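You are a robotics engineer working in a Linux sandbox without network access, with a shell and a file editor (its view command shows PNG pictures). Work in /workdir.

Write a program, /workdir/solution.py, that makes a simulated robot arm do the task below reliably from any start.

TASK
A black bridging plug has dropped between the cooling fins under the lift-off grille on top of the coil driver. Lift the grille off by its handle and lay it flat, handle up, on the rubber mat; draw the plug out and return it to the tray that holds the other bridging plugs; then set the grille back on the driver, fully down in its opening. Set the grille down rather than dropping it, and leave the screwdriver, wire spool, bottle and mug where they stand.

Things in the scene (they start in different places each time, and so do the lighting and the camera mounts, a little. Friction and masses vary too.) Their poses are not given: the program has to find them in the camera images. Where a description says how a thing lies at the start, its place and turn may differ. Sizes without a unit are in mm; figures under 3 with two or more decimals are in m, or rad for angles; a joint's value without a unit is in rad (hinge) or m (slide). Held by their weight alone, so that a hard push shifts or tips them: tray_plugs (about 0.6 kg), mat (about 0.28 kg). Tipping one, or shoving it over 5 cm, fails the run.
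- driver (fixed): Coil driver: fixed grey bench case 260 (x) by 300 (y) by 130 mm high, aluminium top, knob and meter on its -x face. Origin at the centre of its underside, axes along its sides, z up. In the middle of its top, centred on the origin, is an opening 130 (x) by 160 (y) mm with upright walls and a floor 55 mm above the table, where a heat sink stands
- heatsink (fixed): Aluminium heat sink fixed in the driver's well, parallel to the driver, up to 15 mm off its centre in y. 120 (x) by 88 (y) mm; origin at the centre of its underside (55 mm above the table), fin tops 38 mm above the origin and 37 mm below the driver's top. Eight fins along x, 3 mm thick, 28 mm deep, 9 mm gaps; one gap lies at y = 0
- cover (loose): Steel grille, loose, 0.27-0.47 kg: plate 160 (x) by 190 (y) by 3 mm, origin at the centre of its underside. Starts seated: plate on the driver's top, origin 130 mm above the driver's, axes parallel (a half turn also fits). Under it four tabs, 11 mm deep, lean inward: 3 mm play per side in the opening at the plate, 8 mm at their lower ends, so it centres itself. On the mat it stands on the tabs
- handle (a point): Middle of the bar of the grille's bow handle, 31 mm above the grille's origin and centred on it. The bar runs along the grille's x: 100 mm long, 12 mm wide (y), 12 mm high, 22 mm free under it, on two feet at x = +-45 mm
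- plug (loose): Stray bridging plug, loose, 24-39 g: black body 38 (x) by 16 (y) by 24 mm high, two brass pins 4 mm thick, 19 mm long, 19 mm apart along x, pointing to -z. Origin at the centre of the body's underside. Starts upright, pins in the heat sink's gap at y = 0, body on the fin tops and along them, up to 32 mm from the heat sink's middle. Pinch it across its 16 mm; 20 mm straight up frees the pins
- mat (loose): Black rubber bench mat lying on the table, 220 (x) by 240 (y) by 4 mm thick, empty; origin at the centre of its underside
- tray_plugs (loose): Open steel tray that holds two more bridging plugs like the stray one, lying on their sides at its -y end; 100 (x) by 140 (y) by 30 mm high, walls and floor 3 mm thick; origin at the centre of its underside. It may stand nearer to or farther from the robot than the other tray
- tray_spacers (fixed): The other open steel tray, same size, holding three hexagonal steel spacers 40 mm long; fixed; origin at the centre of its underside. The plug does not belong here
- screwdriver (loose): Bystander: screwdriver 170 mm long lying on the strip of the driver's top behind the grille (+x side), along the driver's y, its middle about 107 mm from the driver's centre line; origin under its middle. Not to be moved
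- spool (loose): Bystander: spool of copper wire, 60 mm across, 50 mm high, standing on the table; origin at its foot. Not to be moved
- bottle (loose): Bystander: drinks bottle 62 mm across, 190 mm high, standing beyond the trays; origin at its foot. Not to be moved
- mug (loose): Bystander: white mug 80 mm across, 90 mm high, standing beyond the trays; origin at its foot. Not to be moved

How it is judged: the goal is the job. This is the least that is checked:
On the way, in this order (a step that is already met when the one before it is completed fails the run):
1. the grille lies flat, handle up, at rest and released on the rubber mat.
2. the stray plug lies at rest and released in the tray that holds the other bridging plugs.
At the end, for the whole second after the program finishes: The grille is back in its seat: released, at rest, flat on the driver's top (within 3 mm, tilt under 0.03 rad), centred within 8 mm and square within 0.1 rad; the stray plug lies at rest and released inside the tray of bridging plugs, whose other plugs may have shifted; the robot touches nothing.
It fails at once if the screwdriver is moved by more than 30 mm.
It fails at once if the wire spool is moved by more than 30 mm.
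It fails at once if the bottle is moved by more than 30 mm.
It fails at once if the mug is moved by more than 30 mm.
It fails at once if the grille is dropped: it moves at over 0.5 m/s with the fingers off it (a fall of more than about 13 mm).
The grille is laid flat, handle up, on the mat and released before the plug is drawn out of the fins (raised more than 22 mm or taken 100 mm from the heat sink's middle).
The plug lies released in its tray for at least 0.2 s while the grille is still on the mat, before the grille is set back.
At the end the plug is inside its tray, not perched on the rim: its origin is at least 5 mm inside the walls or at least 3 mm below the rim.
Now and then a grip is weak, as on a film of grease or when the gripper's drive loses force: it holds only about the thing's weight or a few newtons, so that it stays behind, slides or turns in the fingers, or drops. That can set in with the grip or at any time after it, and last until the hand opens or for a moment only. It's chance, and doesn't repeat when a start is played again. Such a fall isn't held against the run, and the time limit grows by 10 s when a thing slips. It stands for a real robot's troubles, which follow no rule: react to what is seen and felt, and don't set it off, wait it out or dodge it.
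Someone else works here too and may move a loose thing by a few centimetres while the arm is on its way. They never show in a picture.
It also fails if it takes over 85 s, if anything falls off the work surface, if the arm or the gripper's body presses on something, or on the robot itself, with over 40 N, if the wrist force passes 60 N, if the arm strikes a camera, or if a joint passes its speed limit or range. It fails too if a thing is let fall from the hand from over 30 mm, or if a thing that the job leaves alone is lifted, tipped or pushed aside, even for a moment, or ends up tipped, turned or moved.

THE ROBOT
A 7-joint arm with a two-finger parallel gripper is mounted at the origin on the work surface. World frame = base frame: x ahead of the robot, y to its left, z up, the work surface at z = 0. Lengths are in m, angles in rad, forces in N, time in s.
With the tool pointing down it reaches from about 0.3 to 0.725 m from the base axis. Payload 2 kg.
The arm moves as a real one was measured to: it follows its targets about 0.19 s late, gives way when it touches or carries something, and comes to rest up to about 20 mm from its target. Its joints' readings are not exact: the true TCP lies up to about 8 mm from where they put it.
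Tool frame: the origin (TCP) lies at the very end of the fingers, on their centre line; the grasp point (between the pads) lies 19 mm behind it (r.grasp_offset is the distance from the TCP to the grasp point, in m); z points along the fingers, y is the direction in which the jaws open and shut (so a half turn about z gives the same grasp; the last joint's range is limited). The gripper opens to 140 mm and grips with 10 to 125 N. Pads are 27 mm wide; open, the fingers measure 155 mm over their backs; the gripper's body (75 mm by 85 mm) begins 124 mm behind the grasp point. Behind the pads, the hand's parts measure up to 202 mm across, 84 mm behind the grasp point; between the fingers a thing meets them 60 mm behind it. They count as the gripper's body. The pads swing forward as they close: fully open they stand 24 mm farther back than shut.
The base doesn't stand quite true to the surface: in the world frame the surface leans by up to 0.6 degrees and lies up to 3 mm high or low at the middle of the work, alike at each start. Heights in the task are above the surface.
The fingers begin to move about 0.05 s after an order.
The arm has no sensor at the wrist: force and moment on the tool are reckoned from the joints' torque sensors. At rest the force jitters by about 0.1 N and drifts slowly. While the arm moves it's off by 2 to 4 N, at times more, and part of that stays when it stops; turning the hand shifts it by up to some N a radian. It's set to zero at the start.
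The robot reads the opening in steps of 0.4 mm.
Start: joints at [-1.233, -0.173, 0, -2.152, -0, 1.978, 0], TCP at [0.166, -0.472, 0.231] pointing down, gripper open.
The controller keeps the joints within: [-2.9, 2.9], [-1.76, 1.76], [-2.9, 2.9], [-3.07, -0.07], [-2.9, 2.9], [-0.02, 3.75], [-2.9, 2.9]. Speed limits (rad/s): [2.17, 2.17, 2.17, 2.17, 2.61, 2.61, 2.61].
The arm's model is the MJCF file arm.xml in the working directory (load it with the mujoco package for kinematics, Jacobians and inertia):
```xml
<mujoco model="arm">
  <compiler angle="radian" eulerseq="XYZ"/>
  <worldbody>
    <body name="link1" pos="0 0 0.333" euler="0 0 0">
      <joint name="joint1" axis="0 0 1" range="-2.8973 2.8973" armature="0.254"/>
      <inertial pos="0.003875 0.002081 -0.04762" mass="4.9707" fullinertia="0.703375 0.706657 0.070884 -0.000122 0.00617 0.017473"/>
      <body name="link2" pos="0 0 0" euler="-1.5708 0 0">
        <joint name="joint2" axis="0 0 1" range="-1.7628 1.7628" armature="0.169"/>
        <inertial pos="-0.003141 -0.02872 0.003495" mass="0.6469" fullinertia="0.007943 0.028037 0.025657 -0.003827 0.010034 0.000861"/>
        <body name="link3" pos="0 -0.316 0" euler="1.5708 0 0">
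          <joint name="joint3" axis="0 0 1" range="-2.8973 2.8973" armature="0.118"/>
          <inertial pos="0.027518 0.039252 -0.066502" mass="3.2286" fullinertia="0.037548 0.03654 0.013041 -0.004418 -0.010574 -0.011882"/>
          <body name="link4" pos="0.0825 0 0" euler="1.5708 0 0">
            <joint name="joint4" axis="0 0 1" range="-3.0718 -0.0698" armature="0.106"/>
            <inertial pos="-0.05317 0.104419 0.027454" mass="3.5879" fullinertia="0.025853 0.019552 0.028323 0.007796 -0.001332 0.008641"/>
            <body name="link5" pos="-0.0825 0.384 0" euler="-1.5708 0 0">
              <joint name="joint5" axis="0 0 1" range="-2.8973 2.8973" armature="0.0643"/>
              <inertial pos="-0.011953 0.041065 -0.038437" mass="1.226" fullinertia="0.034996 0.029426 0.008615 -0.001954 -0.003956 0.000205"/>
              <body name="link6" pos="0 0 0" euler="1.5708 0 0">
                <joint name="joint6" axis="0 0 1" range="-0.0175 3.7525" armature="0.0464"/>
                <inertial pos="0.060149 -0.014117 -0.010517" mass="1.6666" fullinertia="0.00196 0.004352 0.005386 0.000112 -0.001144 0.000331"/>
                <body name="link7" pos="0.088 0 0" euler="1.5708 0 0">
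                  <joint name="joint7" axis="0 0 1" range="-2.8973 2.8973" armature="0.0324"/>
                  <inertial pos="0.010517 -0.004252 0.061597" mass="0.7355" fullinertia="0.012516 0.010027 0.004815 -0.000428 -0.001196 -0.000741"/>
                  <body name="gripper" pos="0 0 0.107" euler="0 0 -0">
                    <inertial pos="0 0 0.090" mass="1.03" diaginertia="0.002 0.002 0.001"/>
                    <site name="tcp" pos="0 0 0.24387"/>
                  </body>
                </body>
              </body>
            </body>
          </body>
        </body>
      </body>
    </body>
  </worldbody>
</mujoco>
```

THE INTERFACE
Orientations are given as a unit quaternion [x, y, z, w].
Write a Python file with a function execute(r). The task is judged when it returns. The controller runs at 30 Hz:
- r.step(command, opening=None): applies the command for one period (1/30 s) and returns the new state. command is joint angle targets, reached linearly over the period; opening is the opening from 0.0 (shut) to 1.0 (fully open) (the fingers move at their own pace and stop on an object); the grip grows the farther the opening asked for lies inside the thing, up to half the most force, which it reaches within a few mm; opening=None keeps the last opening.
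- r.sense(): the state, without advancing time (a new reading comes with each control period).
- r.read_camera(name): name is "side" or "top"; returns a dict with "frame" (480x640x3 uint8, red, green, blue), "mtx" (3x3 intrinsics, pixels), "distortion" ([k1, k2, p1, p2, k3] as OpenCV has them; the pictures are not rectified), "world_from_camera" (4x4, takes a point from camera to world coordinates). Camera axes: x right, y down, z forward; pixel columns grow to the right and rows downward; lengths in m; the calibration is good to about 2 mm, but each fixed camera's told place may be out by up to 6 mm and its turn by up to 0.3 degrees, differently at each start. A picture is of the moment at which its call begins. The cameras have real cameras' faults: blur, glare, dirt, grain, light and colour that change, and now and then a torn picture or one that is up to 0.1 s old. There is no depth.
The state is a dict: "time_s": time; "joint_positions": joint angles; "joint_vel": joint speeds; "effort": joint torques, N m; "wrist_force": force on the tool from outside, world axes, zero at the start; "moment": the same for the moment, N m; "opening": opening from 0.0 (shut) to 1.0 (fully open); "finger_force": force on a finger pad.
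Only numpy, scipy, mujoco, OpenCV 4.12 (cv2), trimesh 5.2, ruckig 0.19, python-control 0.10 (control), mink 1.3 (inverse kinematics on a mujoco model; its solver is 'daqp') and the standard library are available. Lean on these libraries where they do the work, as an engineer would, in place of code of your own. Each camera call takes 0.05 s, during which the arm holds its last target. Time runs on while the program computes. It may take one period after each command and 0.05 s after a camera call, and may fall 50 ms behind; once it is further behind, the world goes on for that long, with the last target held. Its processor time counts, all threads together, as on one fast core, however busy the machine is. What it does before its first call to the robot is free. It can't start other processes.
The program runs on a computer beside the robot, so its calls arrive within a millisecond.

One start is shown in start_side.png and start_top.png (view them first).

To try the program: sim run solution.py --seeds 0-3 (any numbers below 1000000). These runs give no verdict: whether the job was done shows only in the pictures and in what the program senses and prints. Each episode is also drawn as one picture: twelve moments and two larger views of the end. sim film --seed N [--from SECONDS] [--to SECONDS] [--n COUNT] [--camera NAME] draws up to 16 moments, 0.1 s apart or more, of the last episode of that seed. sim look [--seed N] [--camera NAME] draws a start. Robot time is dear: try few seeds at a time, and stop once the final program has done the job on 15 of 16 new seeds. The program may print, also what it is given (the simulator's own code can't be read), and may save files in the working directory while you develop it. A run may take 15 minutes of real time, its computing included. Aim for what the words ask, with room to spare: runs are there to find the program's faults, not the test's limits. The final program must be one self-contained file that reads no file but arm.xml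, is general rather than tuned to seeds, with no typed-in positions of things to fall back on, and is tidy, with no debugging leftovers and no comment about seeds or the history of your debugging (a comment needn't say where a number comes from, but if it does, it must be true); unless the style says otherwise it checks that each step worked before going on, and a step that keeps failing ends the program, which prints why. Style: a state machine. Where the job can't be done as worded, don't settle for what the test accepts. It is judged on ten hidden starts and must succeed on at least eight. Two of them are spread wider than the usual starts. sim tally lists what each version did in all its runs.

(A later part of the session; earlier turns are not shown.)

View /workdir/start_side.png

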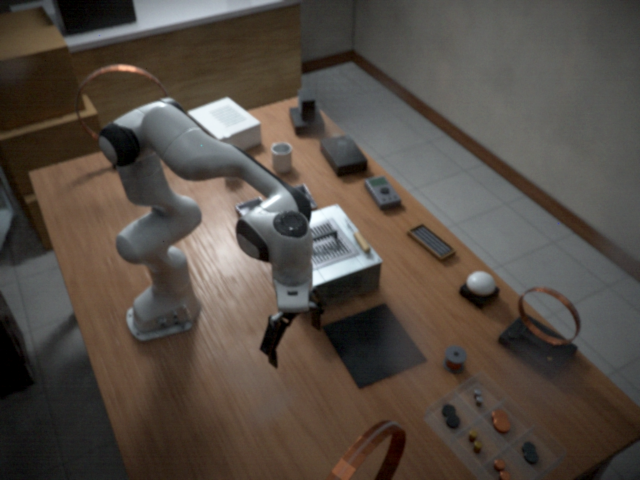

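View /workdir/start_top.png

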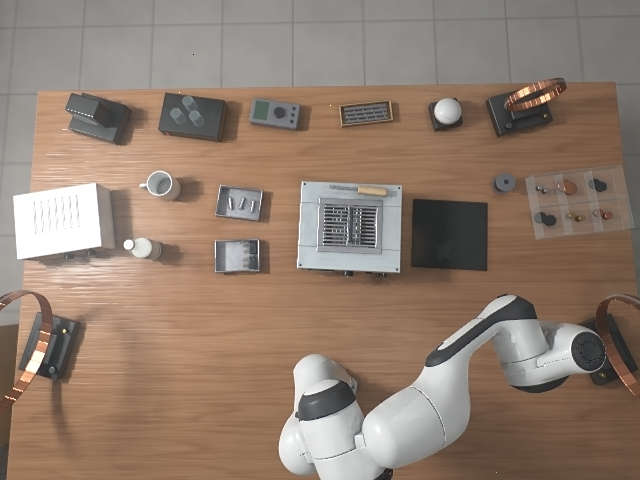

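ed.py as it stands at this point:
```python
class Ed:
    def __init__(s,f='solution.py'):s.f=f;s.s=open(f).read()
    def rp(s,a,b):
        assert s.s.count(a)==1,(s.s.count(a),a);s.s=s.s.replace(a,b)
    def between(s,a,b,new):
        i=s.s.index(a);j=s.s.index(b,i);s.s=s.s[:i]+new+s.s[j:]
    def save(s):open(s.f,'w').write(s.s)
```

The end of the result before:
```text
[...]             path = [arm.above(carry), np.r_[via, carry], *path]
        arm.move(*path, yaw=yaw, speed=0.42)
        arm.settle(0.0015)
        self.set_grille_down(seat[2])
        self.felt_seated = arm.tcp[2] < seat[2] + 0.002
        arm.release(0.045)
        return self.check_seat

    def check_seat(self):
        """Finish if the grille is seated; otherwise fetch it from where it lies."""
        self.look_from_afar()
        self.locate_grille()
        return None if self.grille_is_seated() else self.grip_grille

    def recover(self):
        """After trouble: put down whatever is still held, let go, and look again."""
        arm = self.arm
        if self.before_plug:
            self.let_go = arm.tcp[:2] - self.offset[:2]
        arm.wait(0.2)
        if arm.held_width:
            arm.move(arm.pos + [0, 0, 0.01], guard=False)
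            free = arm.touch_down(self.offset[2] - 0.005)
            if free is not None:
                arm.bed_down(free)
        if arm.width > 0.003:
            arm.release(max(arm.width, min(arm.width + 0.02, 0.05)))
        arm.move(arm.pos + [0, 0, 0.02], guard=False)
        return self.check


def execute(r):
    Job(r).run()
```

```bash
cd /workdir; python - <<'E'
from ed import Ed
e=Ed()
e.rp("        self.tray_doubts = 0\n","        self.tray_doubts = self.grille_doubts = 0  # second looks taken because a thing seemed moved\n")
e.rp("""            if np.linalg.norm(shift[:2]) > 0.009:
""","""            if np.linalg.norm(shift[:2]) > 0.009 and self.grille_doubts < 2:
                self.grille_doubts += 1
""")
e.rp("        self.felt_seated = False\n        self.laid","        self.felt_seated = False              # the grille last went down as far as it had lain\n        self.laid")
e.rp('"""Within the tabs\' play of the middle, allowing for the camera only if it was felt to go fully down."""','"""Square and within its tabs\' play; the camera gets more leeway if it was felt to go fully down."""')
e.save()
E
python -m pyflakes solution.py 2>&1 | head; sim run solution.py --seeds 100-107 > o1.txt; grep -vE " s  (survey|grip_grille|lay_grille|check_mat|check_plug|grip_plug|stow_plug|check_seat|seat_grille)$|printed:" o1.txt
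```

```text
seed 100: ran (48.41 s, 1.96 s of it while the program computed)
  peaks (forces smoothed over 0.04 s; joint_speed as a share of its limit): {'wrist_N': 8.34, 'joint_speed': 0.76}
     46.6 s  Done: the plug is in its tray and the grille is seated.
seed 101: ran (48.37 s, 1.98 s of it while the program computed)
  peaks (forces smoothed over 0.04 s; joint_speed as a share of its limit): {'wrist_N': 10.28, 'joint_speed': 0.76}
     46.6 s  Done: the plug is in its tray and the grille is seated.
seed 102: ran (50.08 s, 1.93 s of it while the program computed)
  peaks (forces smoothed over 0.04 s; joint_speed as a share of its limit): {'wrist_N': 10.71, 'joint_speed': 0.76}; upsets: ['mat was moved 26 mm at 10.4 s']
     11.8 s  the mat has been moved
     48.3 s  Done: the plug is in its tray and the grille is seated.
seed 103: ran (49.65 s, 1.93 s of it while the program computed)
  peaks (forces smoothed over 0.04 s; joint_speed as a share of its limit): {'wrist_N': 10.81, 'joint_speed': 0.76}; upsets: ['mat was moved 18 mm at 9.8 s']
     11.3 s  the mat has been moved
     47.9 s  Done: the plug is in its tray and the grille is seated.
seed 104: ran (57.34 s, 2.31 s of it while the program computed)
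  peaks (forces smoothed over 0.04 s; joint_speed as a share of its limit): {'wrist_N': 13.07, 'joint_speed': 0.76}
     37.7 s  grip_grille failed: the grip is weak
     37.7 s  recover
     55.6 s  Done: the plug is in its tray and the grille is seated.
seed 105: ran (48.88 s, 1.89 s of it while the program computed)
  peaks (forces smoothed over 0.04 s; joint_speed as a share of its limit): {'wrist_N': 10.42, 'joint_speed': 0.76}; upsets: ['mat was moved 29 mm at 10.7 s']
     11.8 s  the mat has been moved
     47.1 s  Done: the plug is in its tray and the grille is seated.
seed 106: ran (48.8 s, 1.95 s of it while the program computed)
  peaks (forces smoothed over 0.04 s; joint_speed as a share of its limit): {'wrist_N': 10.46, 'joint_speed': 0.76}
     47.0 s  Done: the plug is in its tray and the grille is seated.
seed 107: ran (58.04 s, 2.27 s of it while the program computed)
  peaks (forces smoothed over 0.04 s; joint_speed as a share of its limit): {'wrist_N': 10.54, 'joint_speed': 0.76}
     37.3 s  grip_grille failed: the grip is weak
     37.3 s  recover
     56.3 s  Done: the plug is in its tray and the grille is seated.
seed 100 drawn, picture: /workdir/pics/film_35_100.png
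seed 101 drawn, picture: /workdir/pics/film_35_101.png
seed 102 drawn, picture: /workdir/pics/film_35_102.png
seed 103 drawn, picture: /workdir/pics/film_35_103.png
seed 104 drawn, picture: /workdir/pics/film_35_104.png
seed 105 drawn, picture: /workdir/pics/film_35_105.png
seed 106 drawn, picture: /workdir/pics/film_35_106.png
seed 107 drawn, picture: /workdir/pics/film_35_107.png
8 run
```

```bash
cd /workdir; cat > ends.py <<'E'
import cv2,sys,glob,numpy as np
ims=[]
for s in sys.argv[1:]:
    f=max(glob.glob(f'pics/film_*_{s}.png'),key=lambda x:int(x.split('_')[1]));im=cv2.imread(f)[675+95:675+315,80:530]
    im=cv2.resize(im,None,fx=2.1,fy=2.1,interpolation=cv2.INTER_CUBIC);cv2.putText(im,s,(5,25),0,.9,(0,255,0),2);ims.append(im)
cv2.imwrite('a.png',np.vstack([np.hstack(ims[i:i+2]) for i in range(0,len(ims),2)]))
E
python ends.py $(seq 100 107)
```

View /workdir/a.png

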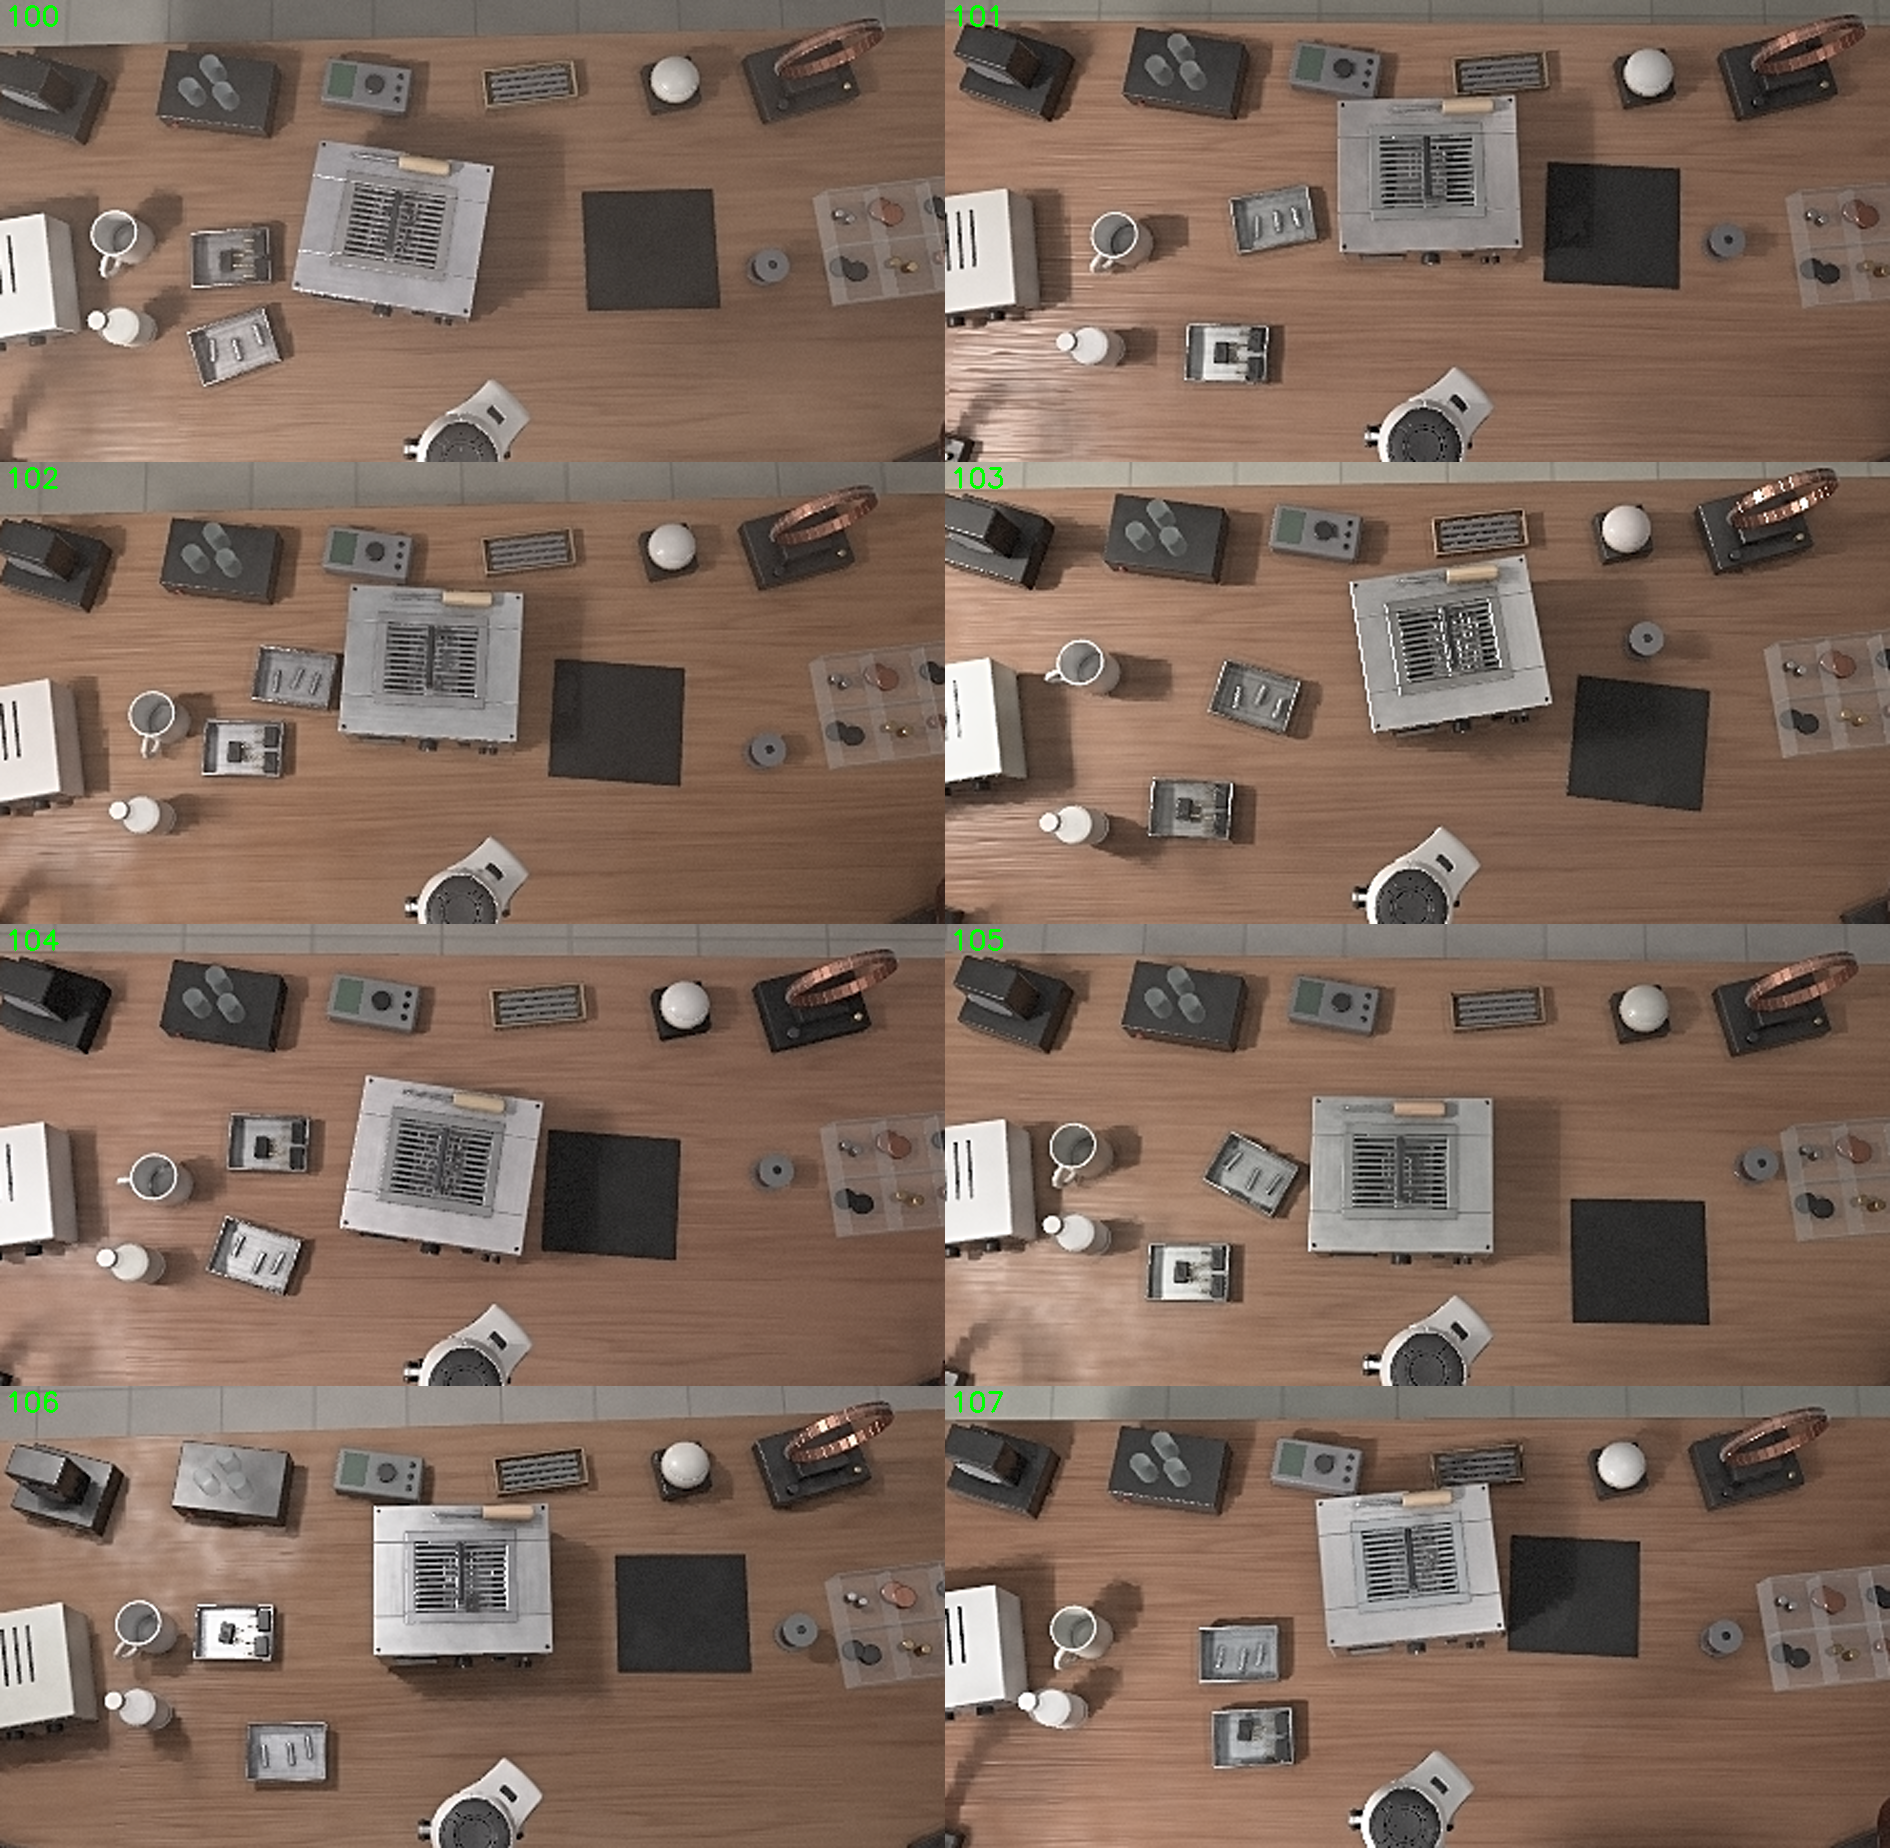

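```bash
cd /workdir; sim run solution.py --seeds 108-115 > o2.txt; grep -vE " s  (survey|grip_grille|lay_grille|check_mat|check_plug|grip_plug|stow_plug|check_seat|seat_grille)$|printed:|drawn" o2.txt; python ends.py $(seq 108 115)
```

View /workdir/a.png

```text
seed 108: ran (49.13 s, 1.88 s of it while the program computed)
  peaks (forces smoothed over 0.04 s; joint_speed as a share of its limit): {'wrist_N': 8.65, 'joint_speed': 0.76}; upsets: ['mat was moved 27 mm at 9.7 s']
     11.0 s  the mat has been moved
     47.4 s  Done: the plug is in its tray and the grille is seated.
seed 109: ran (48.29 s, 1.91 s of it while the program computed)
  peaks (forces smoothed over 0.04 s; joint_speed as a share of its limit): {'wrist_N': 11.86, 'joint_speed': 0.76}
     46.5 s  Done: the plug is in its tray and the grille is seated.
seed 110: ran (48.49 s, 1.94 s of it while the program computed)
  peaks (forces smoothed over 0.04 s; joint_speed as a share of its limit): {'wrist_N': 10.63, 'joint_speed': 0.76}
     46.7 s  Done: the plug is in its tray and the grille is seated.
seed 111: ran (45.73 s, 1.88 s of it while the program computed)
  peaks (forces smoothed over 0.04 s; joint_speed as a share of its limit): {'wrist_N': 11.59, 'joint_speed': 0.76}
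     44.0 s  Done: the plug is in its tray and the grille is seated.
seed 112: ran (48.09 s, 1.91 s of it while the program computed)
  peaks (forces smoothed over 0.04 s; joint_speed as a share of its limit): {'wrist_N': 12.63, 'joint_speed': 0.76}
     46.3 s  Done: the plug is in its tray and the grille is seated.
seed 113: ran (48.2 s, 1.88 s of it while the program computed)
  peaks (forces smoothed over 0.04 s; joint_speed as a share of its limit): {'wrist_N': 10.08, 'joint_speed': 0.76}
     46.5 s  Done: the plug is in its tray and the grille is seated.
seed 114: ran (56.13 s, 2.12 s of it while the program computed)
  peaks (forces smoothed over 0.04 s; joint_speed as a share of its limit): {'wrist_N': 11.1, 'joint_speed': 0.76}
      7.3 s  grip_grille failed: the grip is weak
      7.3 s  recover
     10.2 s  the grille is not on the mat
     54.4 s  Done: the plug is in its tray and the grille is seated.
seed 115: ran (47.43 s, 1.92 s of it while the program computed)
  peaks (forces smoothed over 0.04 s; joint_speed as a share of its limit): {'wrist_N': 11.45, 'joint_speed': 0.76}
     45.7 s  Done: the plug is in its tray and the grille is seated.
8 run
```

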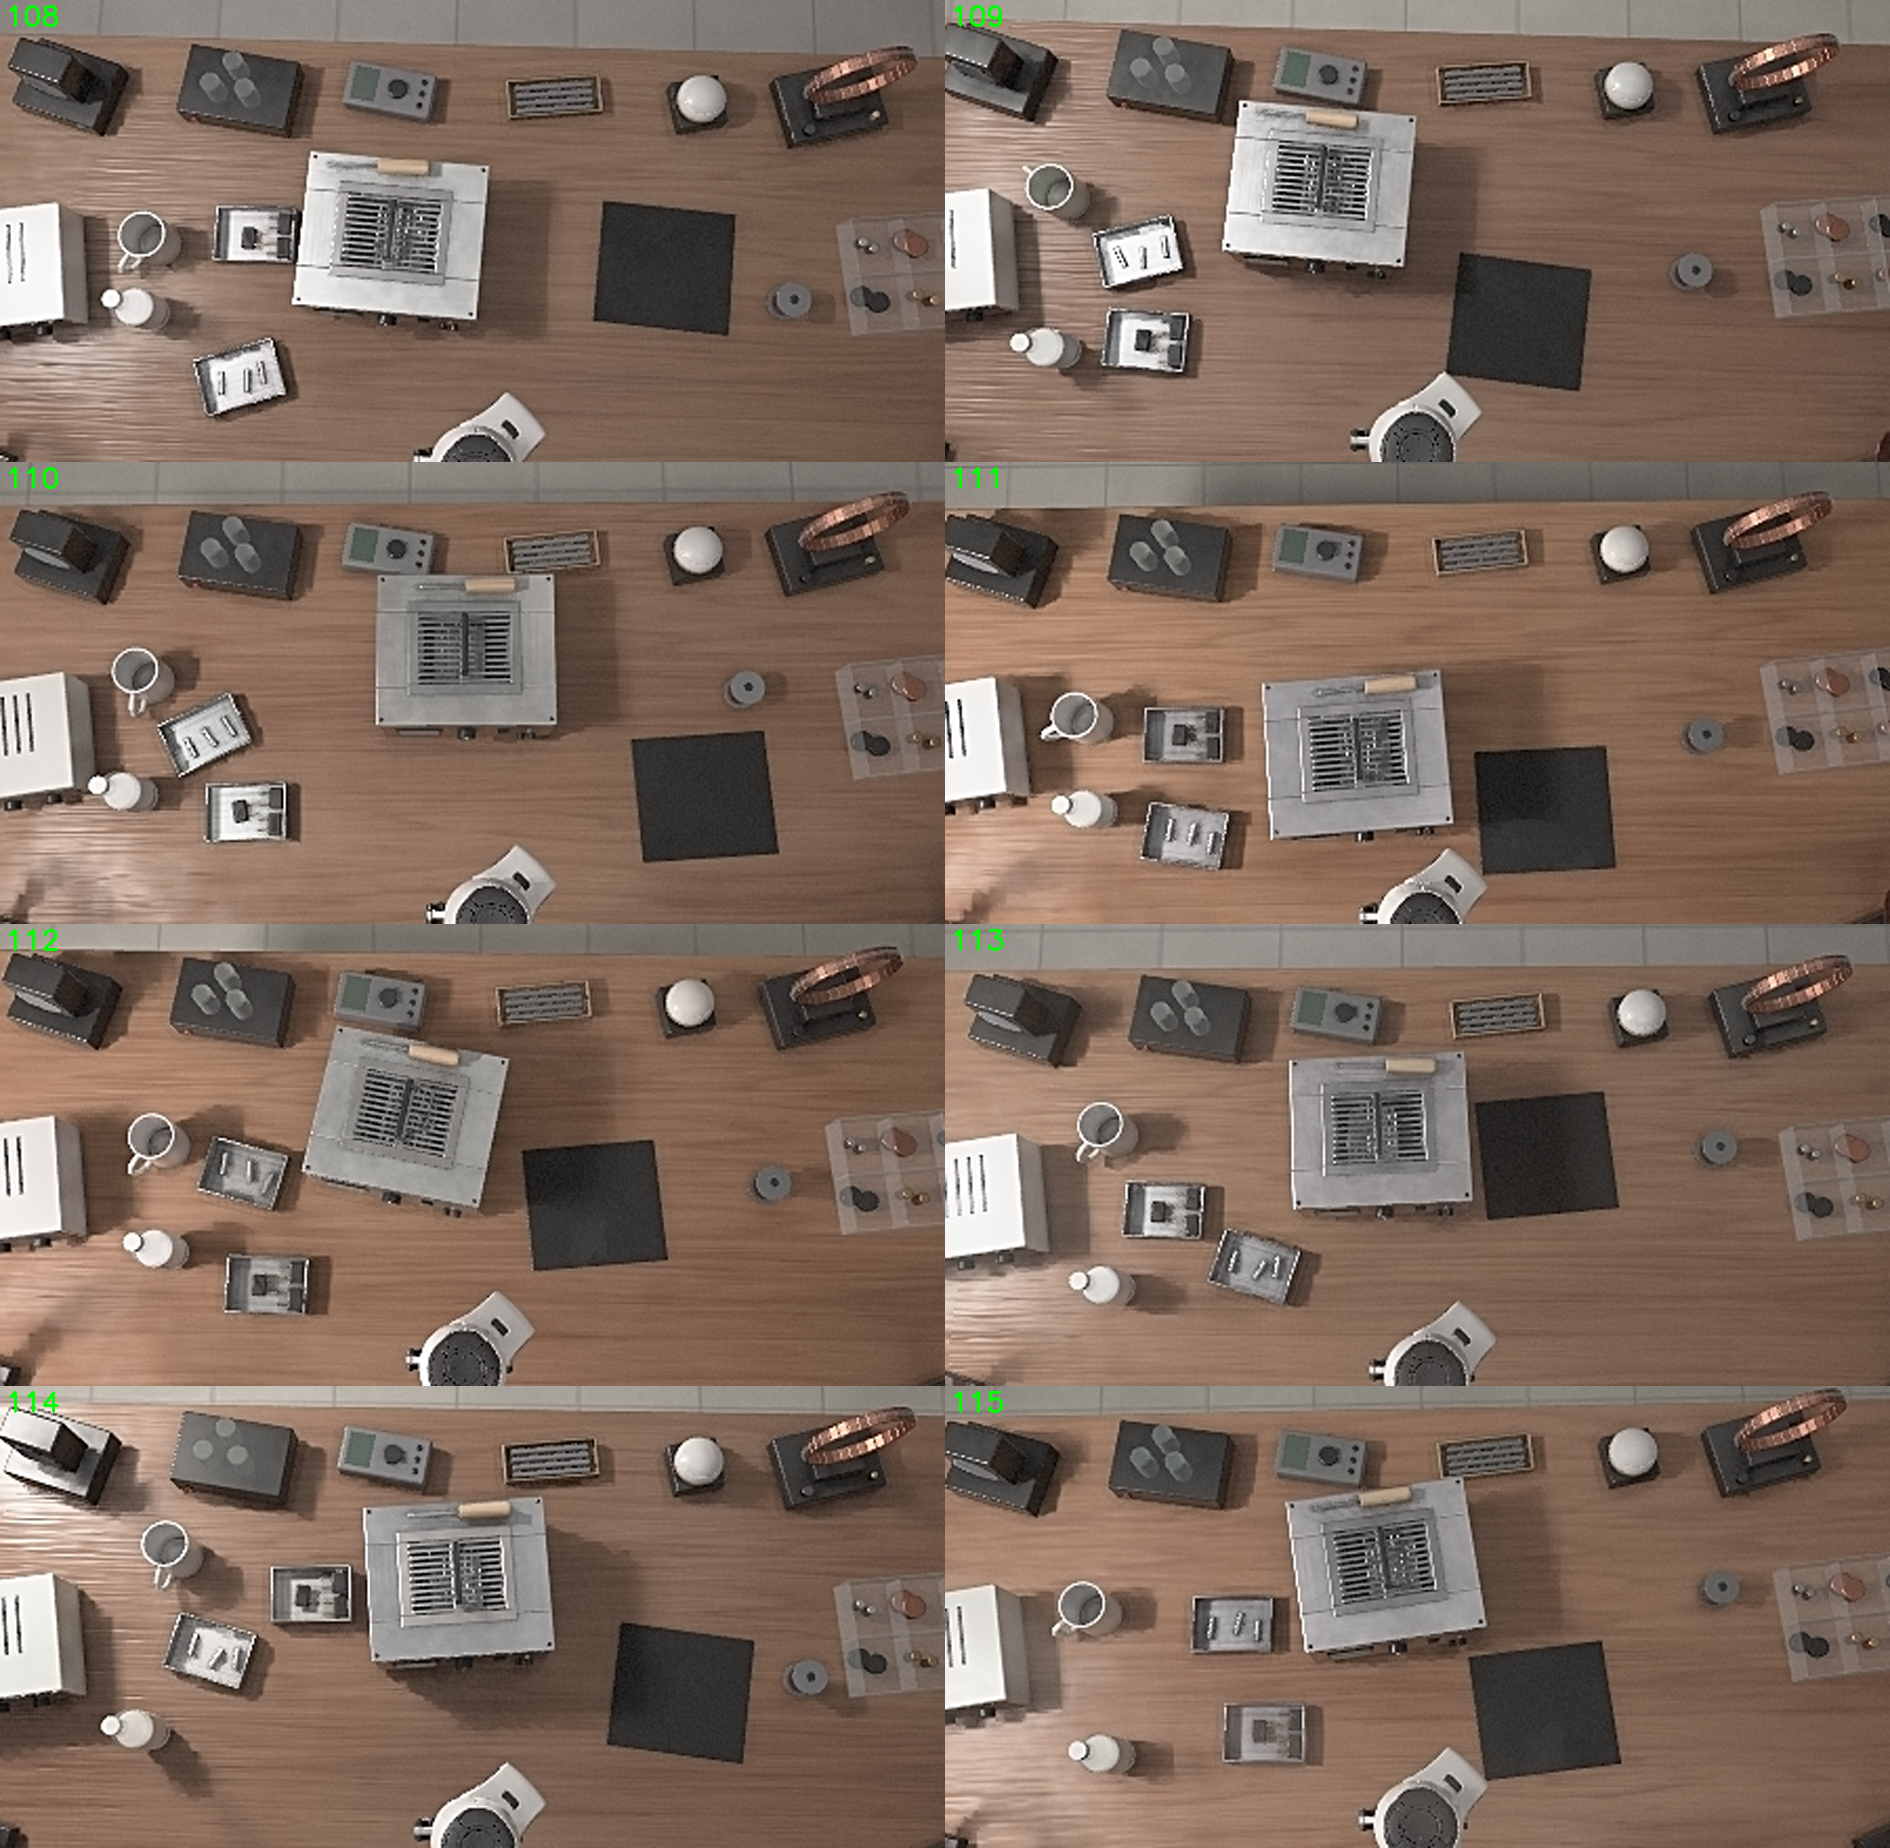

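```bash
cd /workdir; sim film --seed 109 --from 0 --to 48 --n 2 --camera top; cp $(ls -t pics/part*109* | head -1) /tmp/p.png; sim tally solution.py; mkdir -p dev_tools; mv $(ls *.py | grep -v '^solution.py$') *.txt a.png b.png c.png data dev_tools/; rm -rf __pycache__; ls; grep -nE "open\(|seed|pickle|import " solution.py; wc -l solution.py
```

View /tmp/p.png

```text
picture: /workdir/pics/part_1_109.png
version 1, grab.py: 6 runs, on seeds 0-5; peak wrist force 0 N, highest fall 0 mm, largest shift of a thing to be left alone 0 mm
version 2, ident.py: 1 runs, on seeds 3; peak wrist force 11 N, highest fall 2 mm, largest shift of a thing to be left alone 0 mm
version 3, first.py: 3 runs, on seeds 0-2; peak wrist force 13 N, highest fall 0 mm, largest shift of a thing to be left alone 0 mm
version 4, dev.py: 3 runs, on seeds 1,3,5; peak wrist force 14 N, highest fall 2 mm, largest shift of a thing to be left alone 2 mm
version 5, dev.py: 6 runs, on seeds 10-15; peak wrist force 13 N, highest fall 3 mm, largest shift of a thing to be left alone 1 mm
version 6, inj.py: 8 runs, on seeds 4,10-13,15; peak wrist force 13 N, highest fall 139 mm, largest shift of a thing to be left alone 3 mm
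version 7, solution.py as it stands: 16 runs, on seeds 100-115; peak wrist force 13 N, highest fall 3 mm, largest shift of a thing to be left alone 4 mm
arm.xml
dev_tools
pics
solution.py
start_side.png
start_top.png
7:from collections import Counter, deque
8:from itertools import product
10:import cv2
11:import mujoco
12:import numpy as np
13:from scipy.spatial.transform import Rotation
908 solution.py
```

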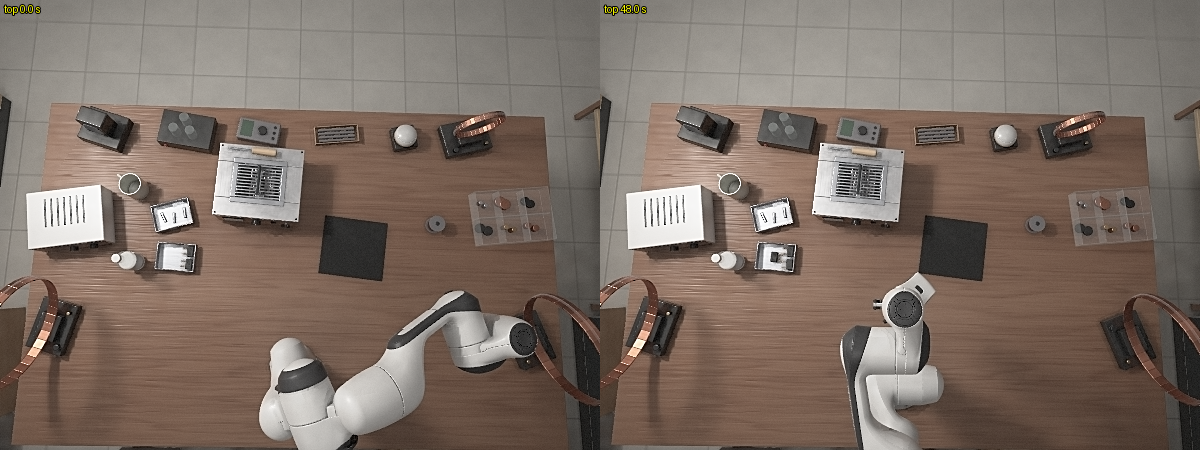

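```bash
cd /workdir; for s in $(seq 100 115); do sim film --seed $s --from 0 --to 58 --n 2 --camera top >/dev/null 2>&1 || echo fail $s; done; python - <<'E'
import cv2,glob,os,numpy as np
ims=[]
for s in range(100,116):
    im=cv2.imread(max(glob.glob(f'pics/part_*_{s}.png'),key=os.path.getmtime)).astype('f4');a,b=im[:,:600],im[:,600:1200]
    d=np.abs(cv2.GaussianBlur(a*b.mean()/a.mean()-b,(0,0),.8)).max(2)[100:300,80:500]
    o=(0.35*b[100:300,80:500]);o[...,2]+=np.clip(d-10,0,40)*6;o=cv2.resize(o.clip(0,255).astype('u1'),None,fx=1.2,fy=1.2);cv2.putText(o,str(s),(5,20),0,.7,(0,255,0),2);ims.append(o)
cv2.imwrite('/tmp/d.png',np.vstack([np.hstack(ims[i:i+4]) for i in range(0,16,4)]))
E
```

View /tmp/d.png

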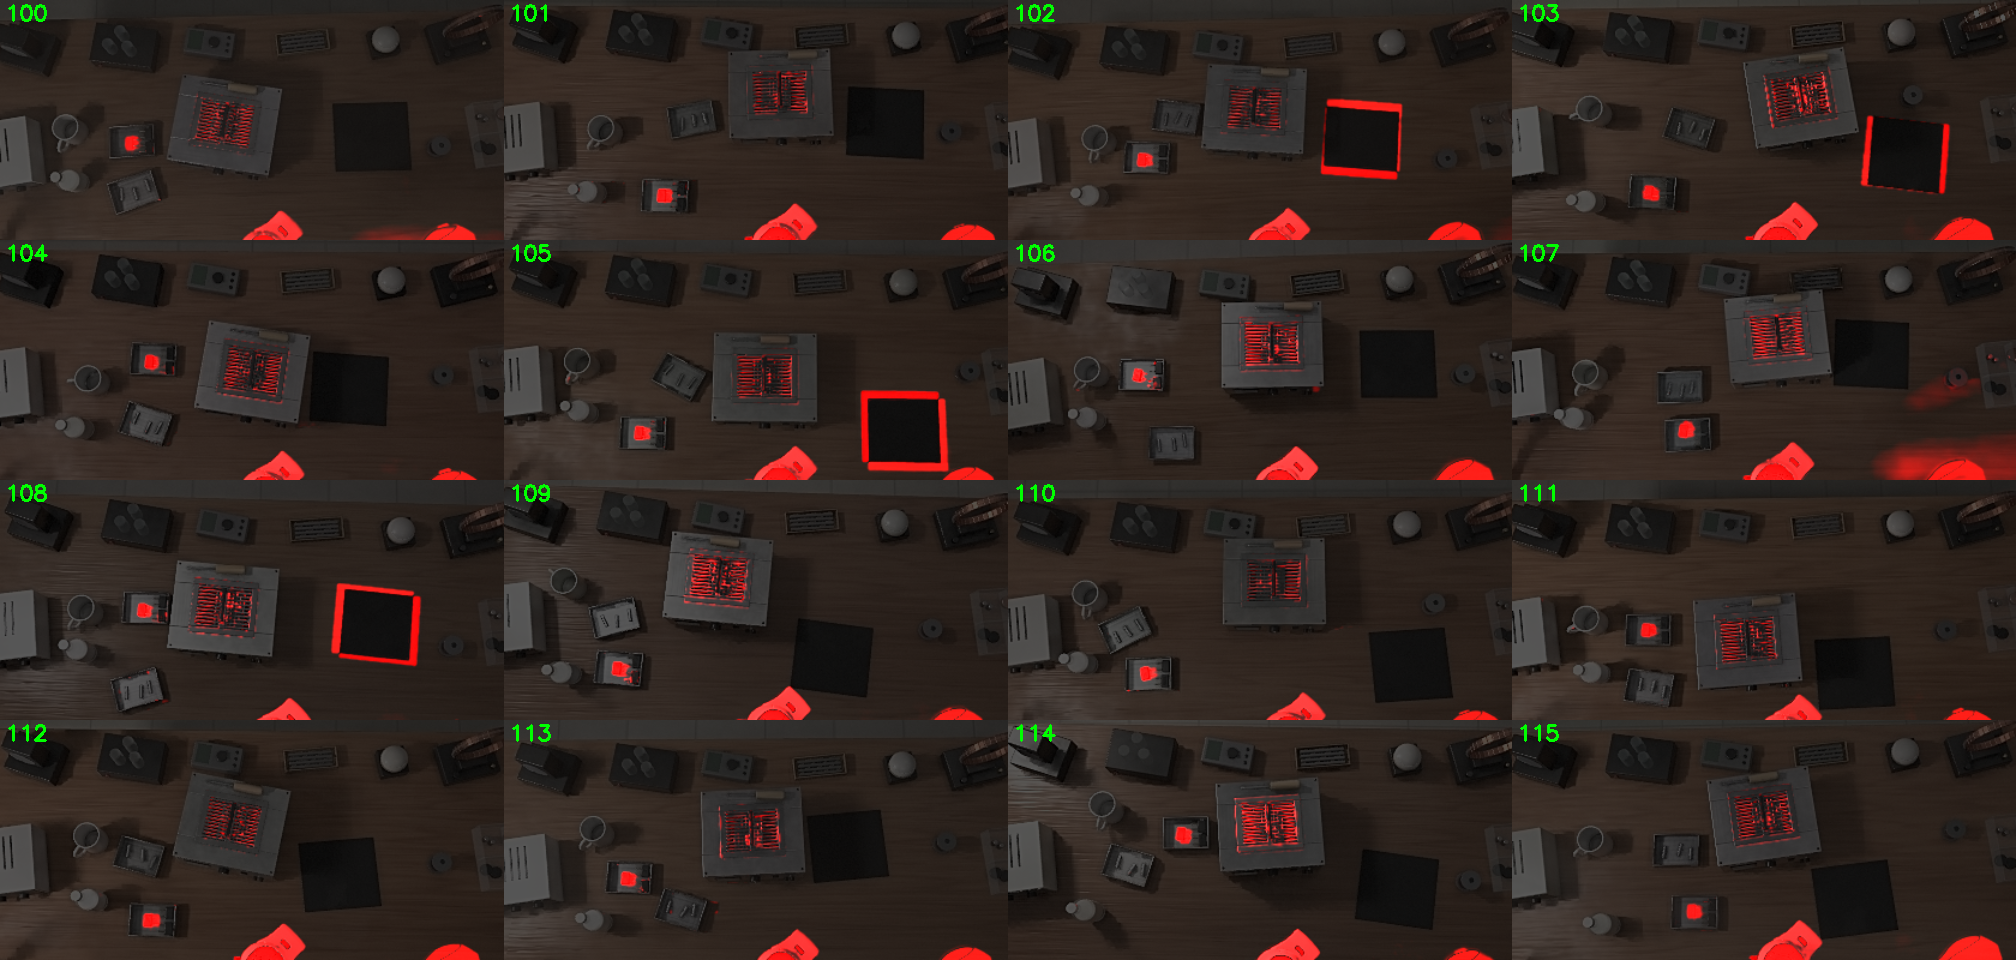

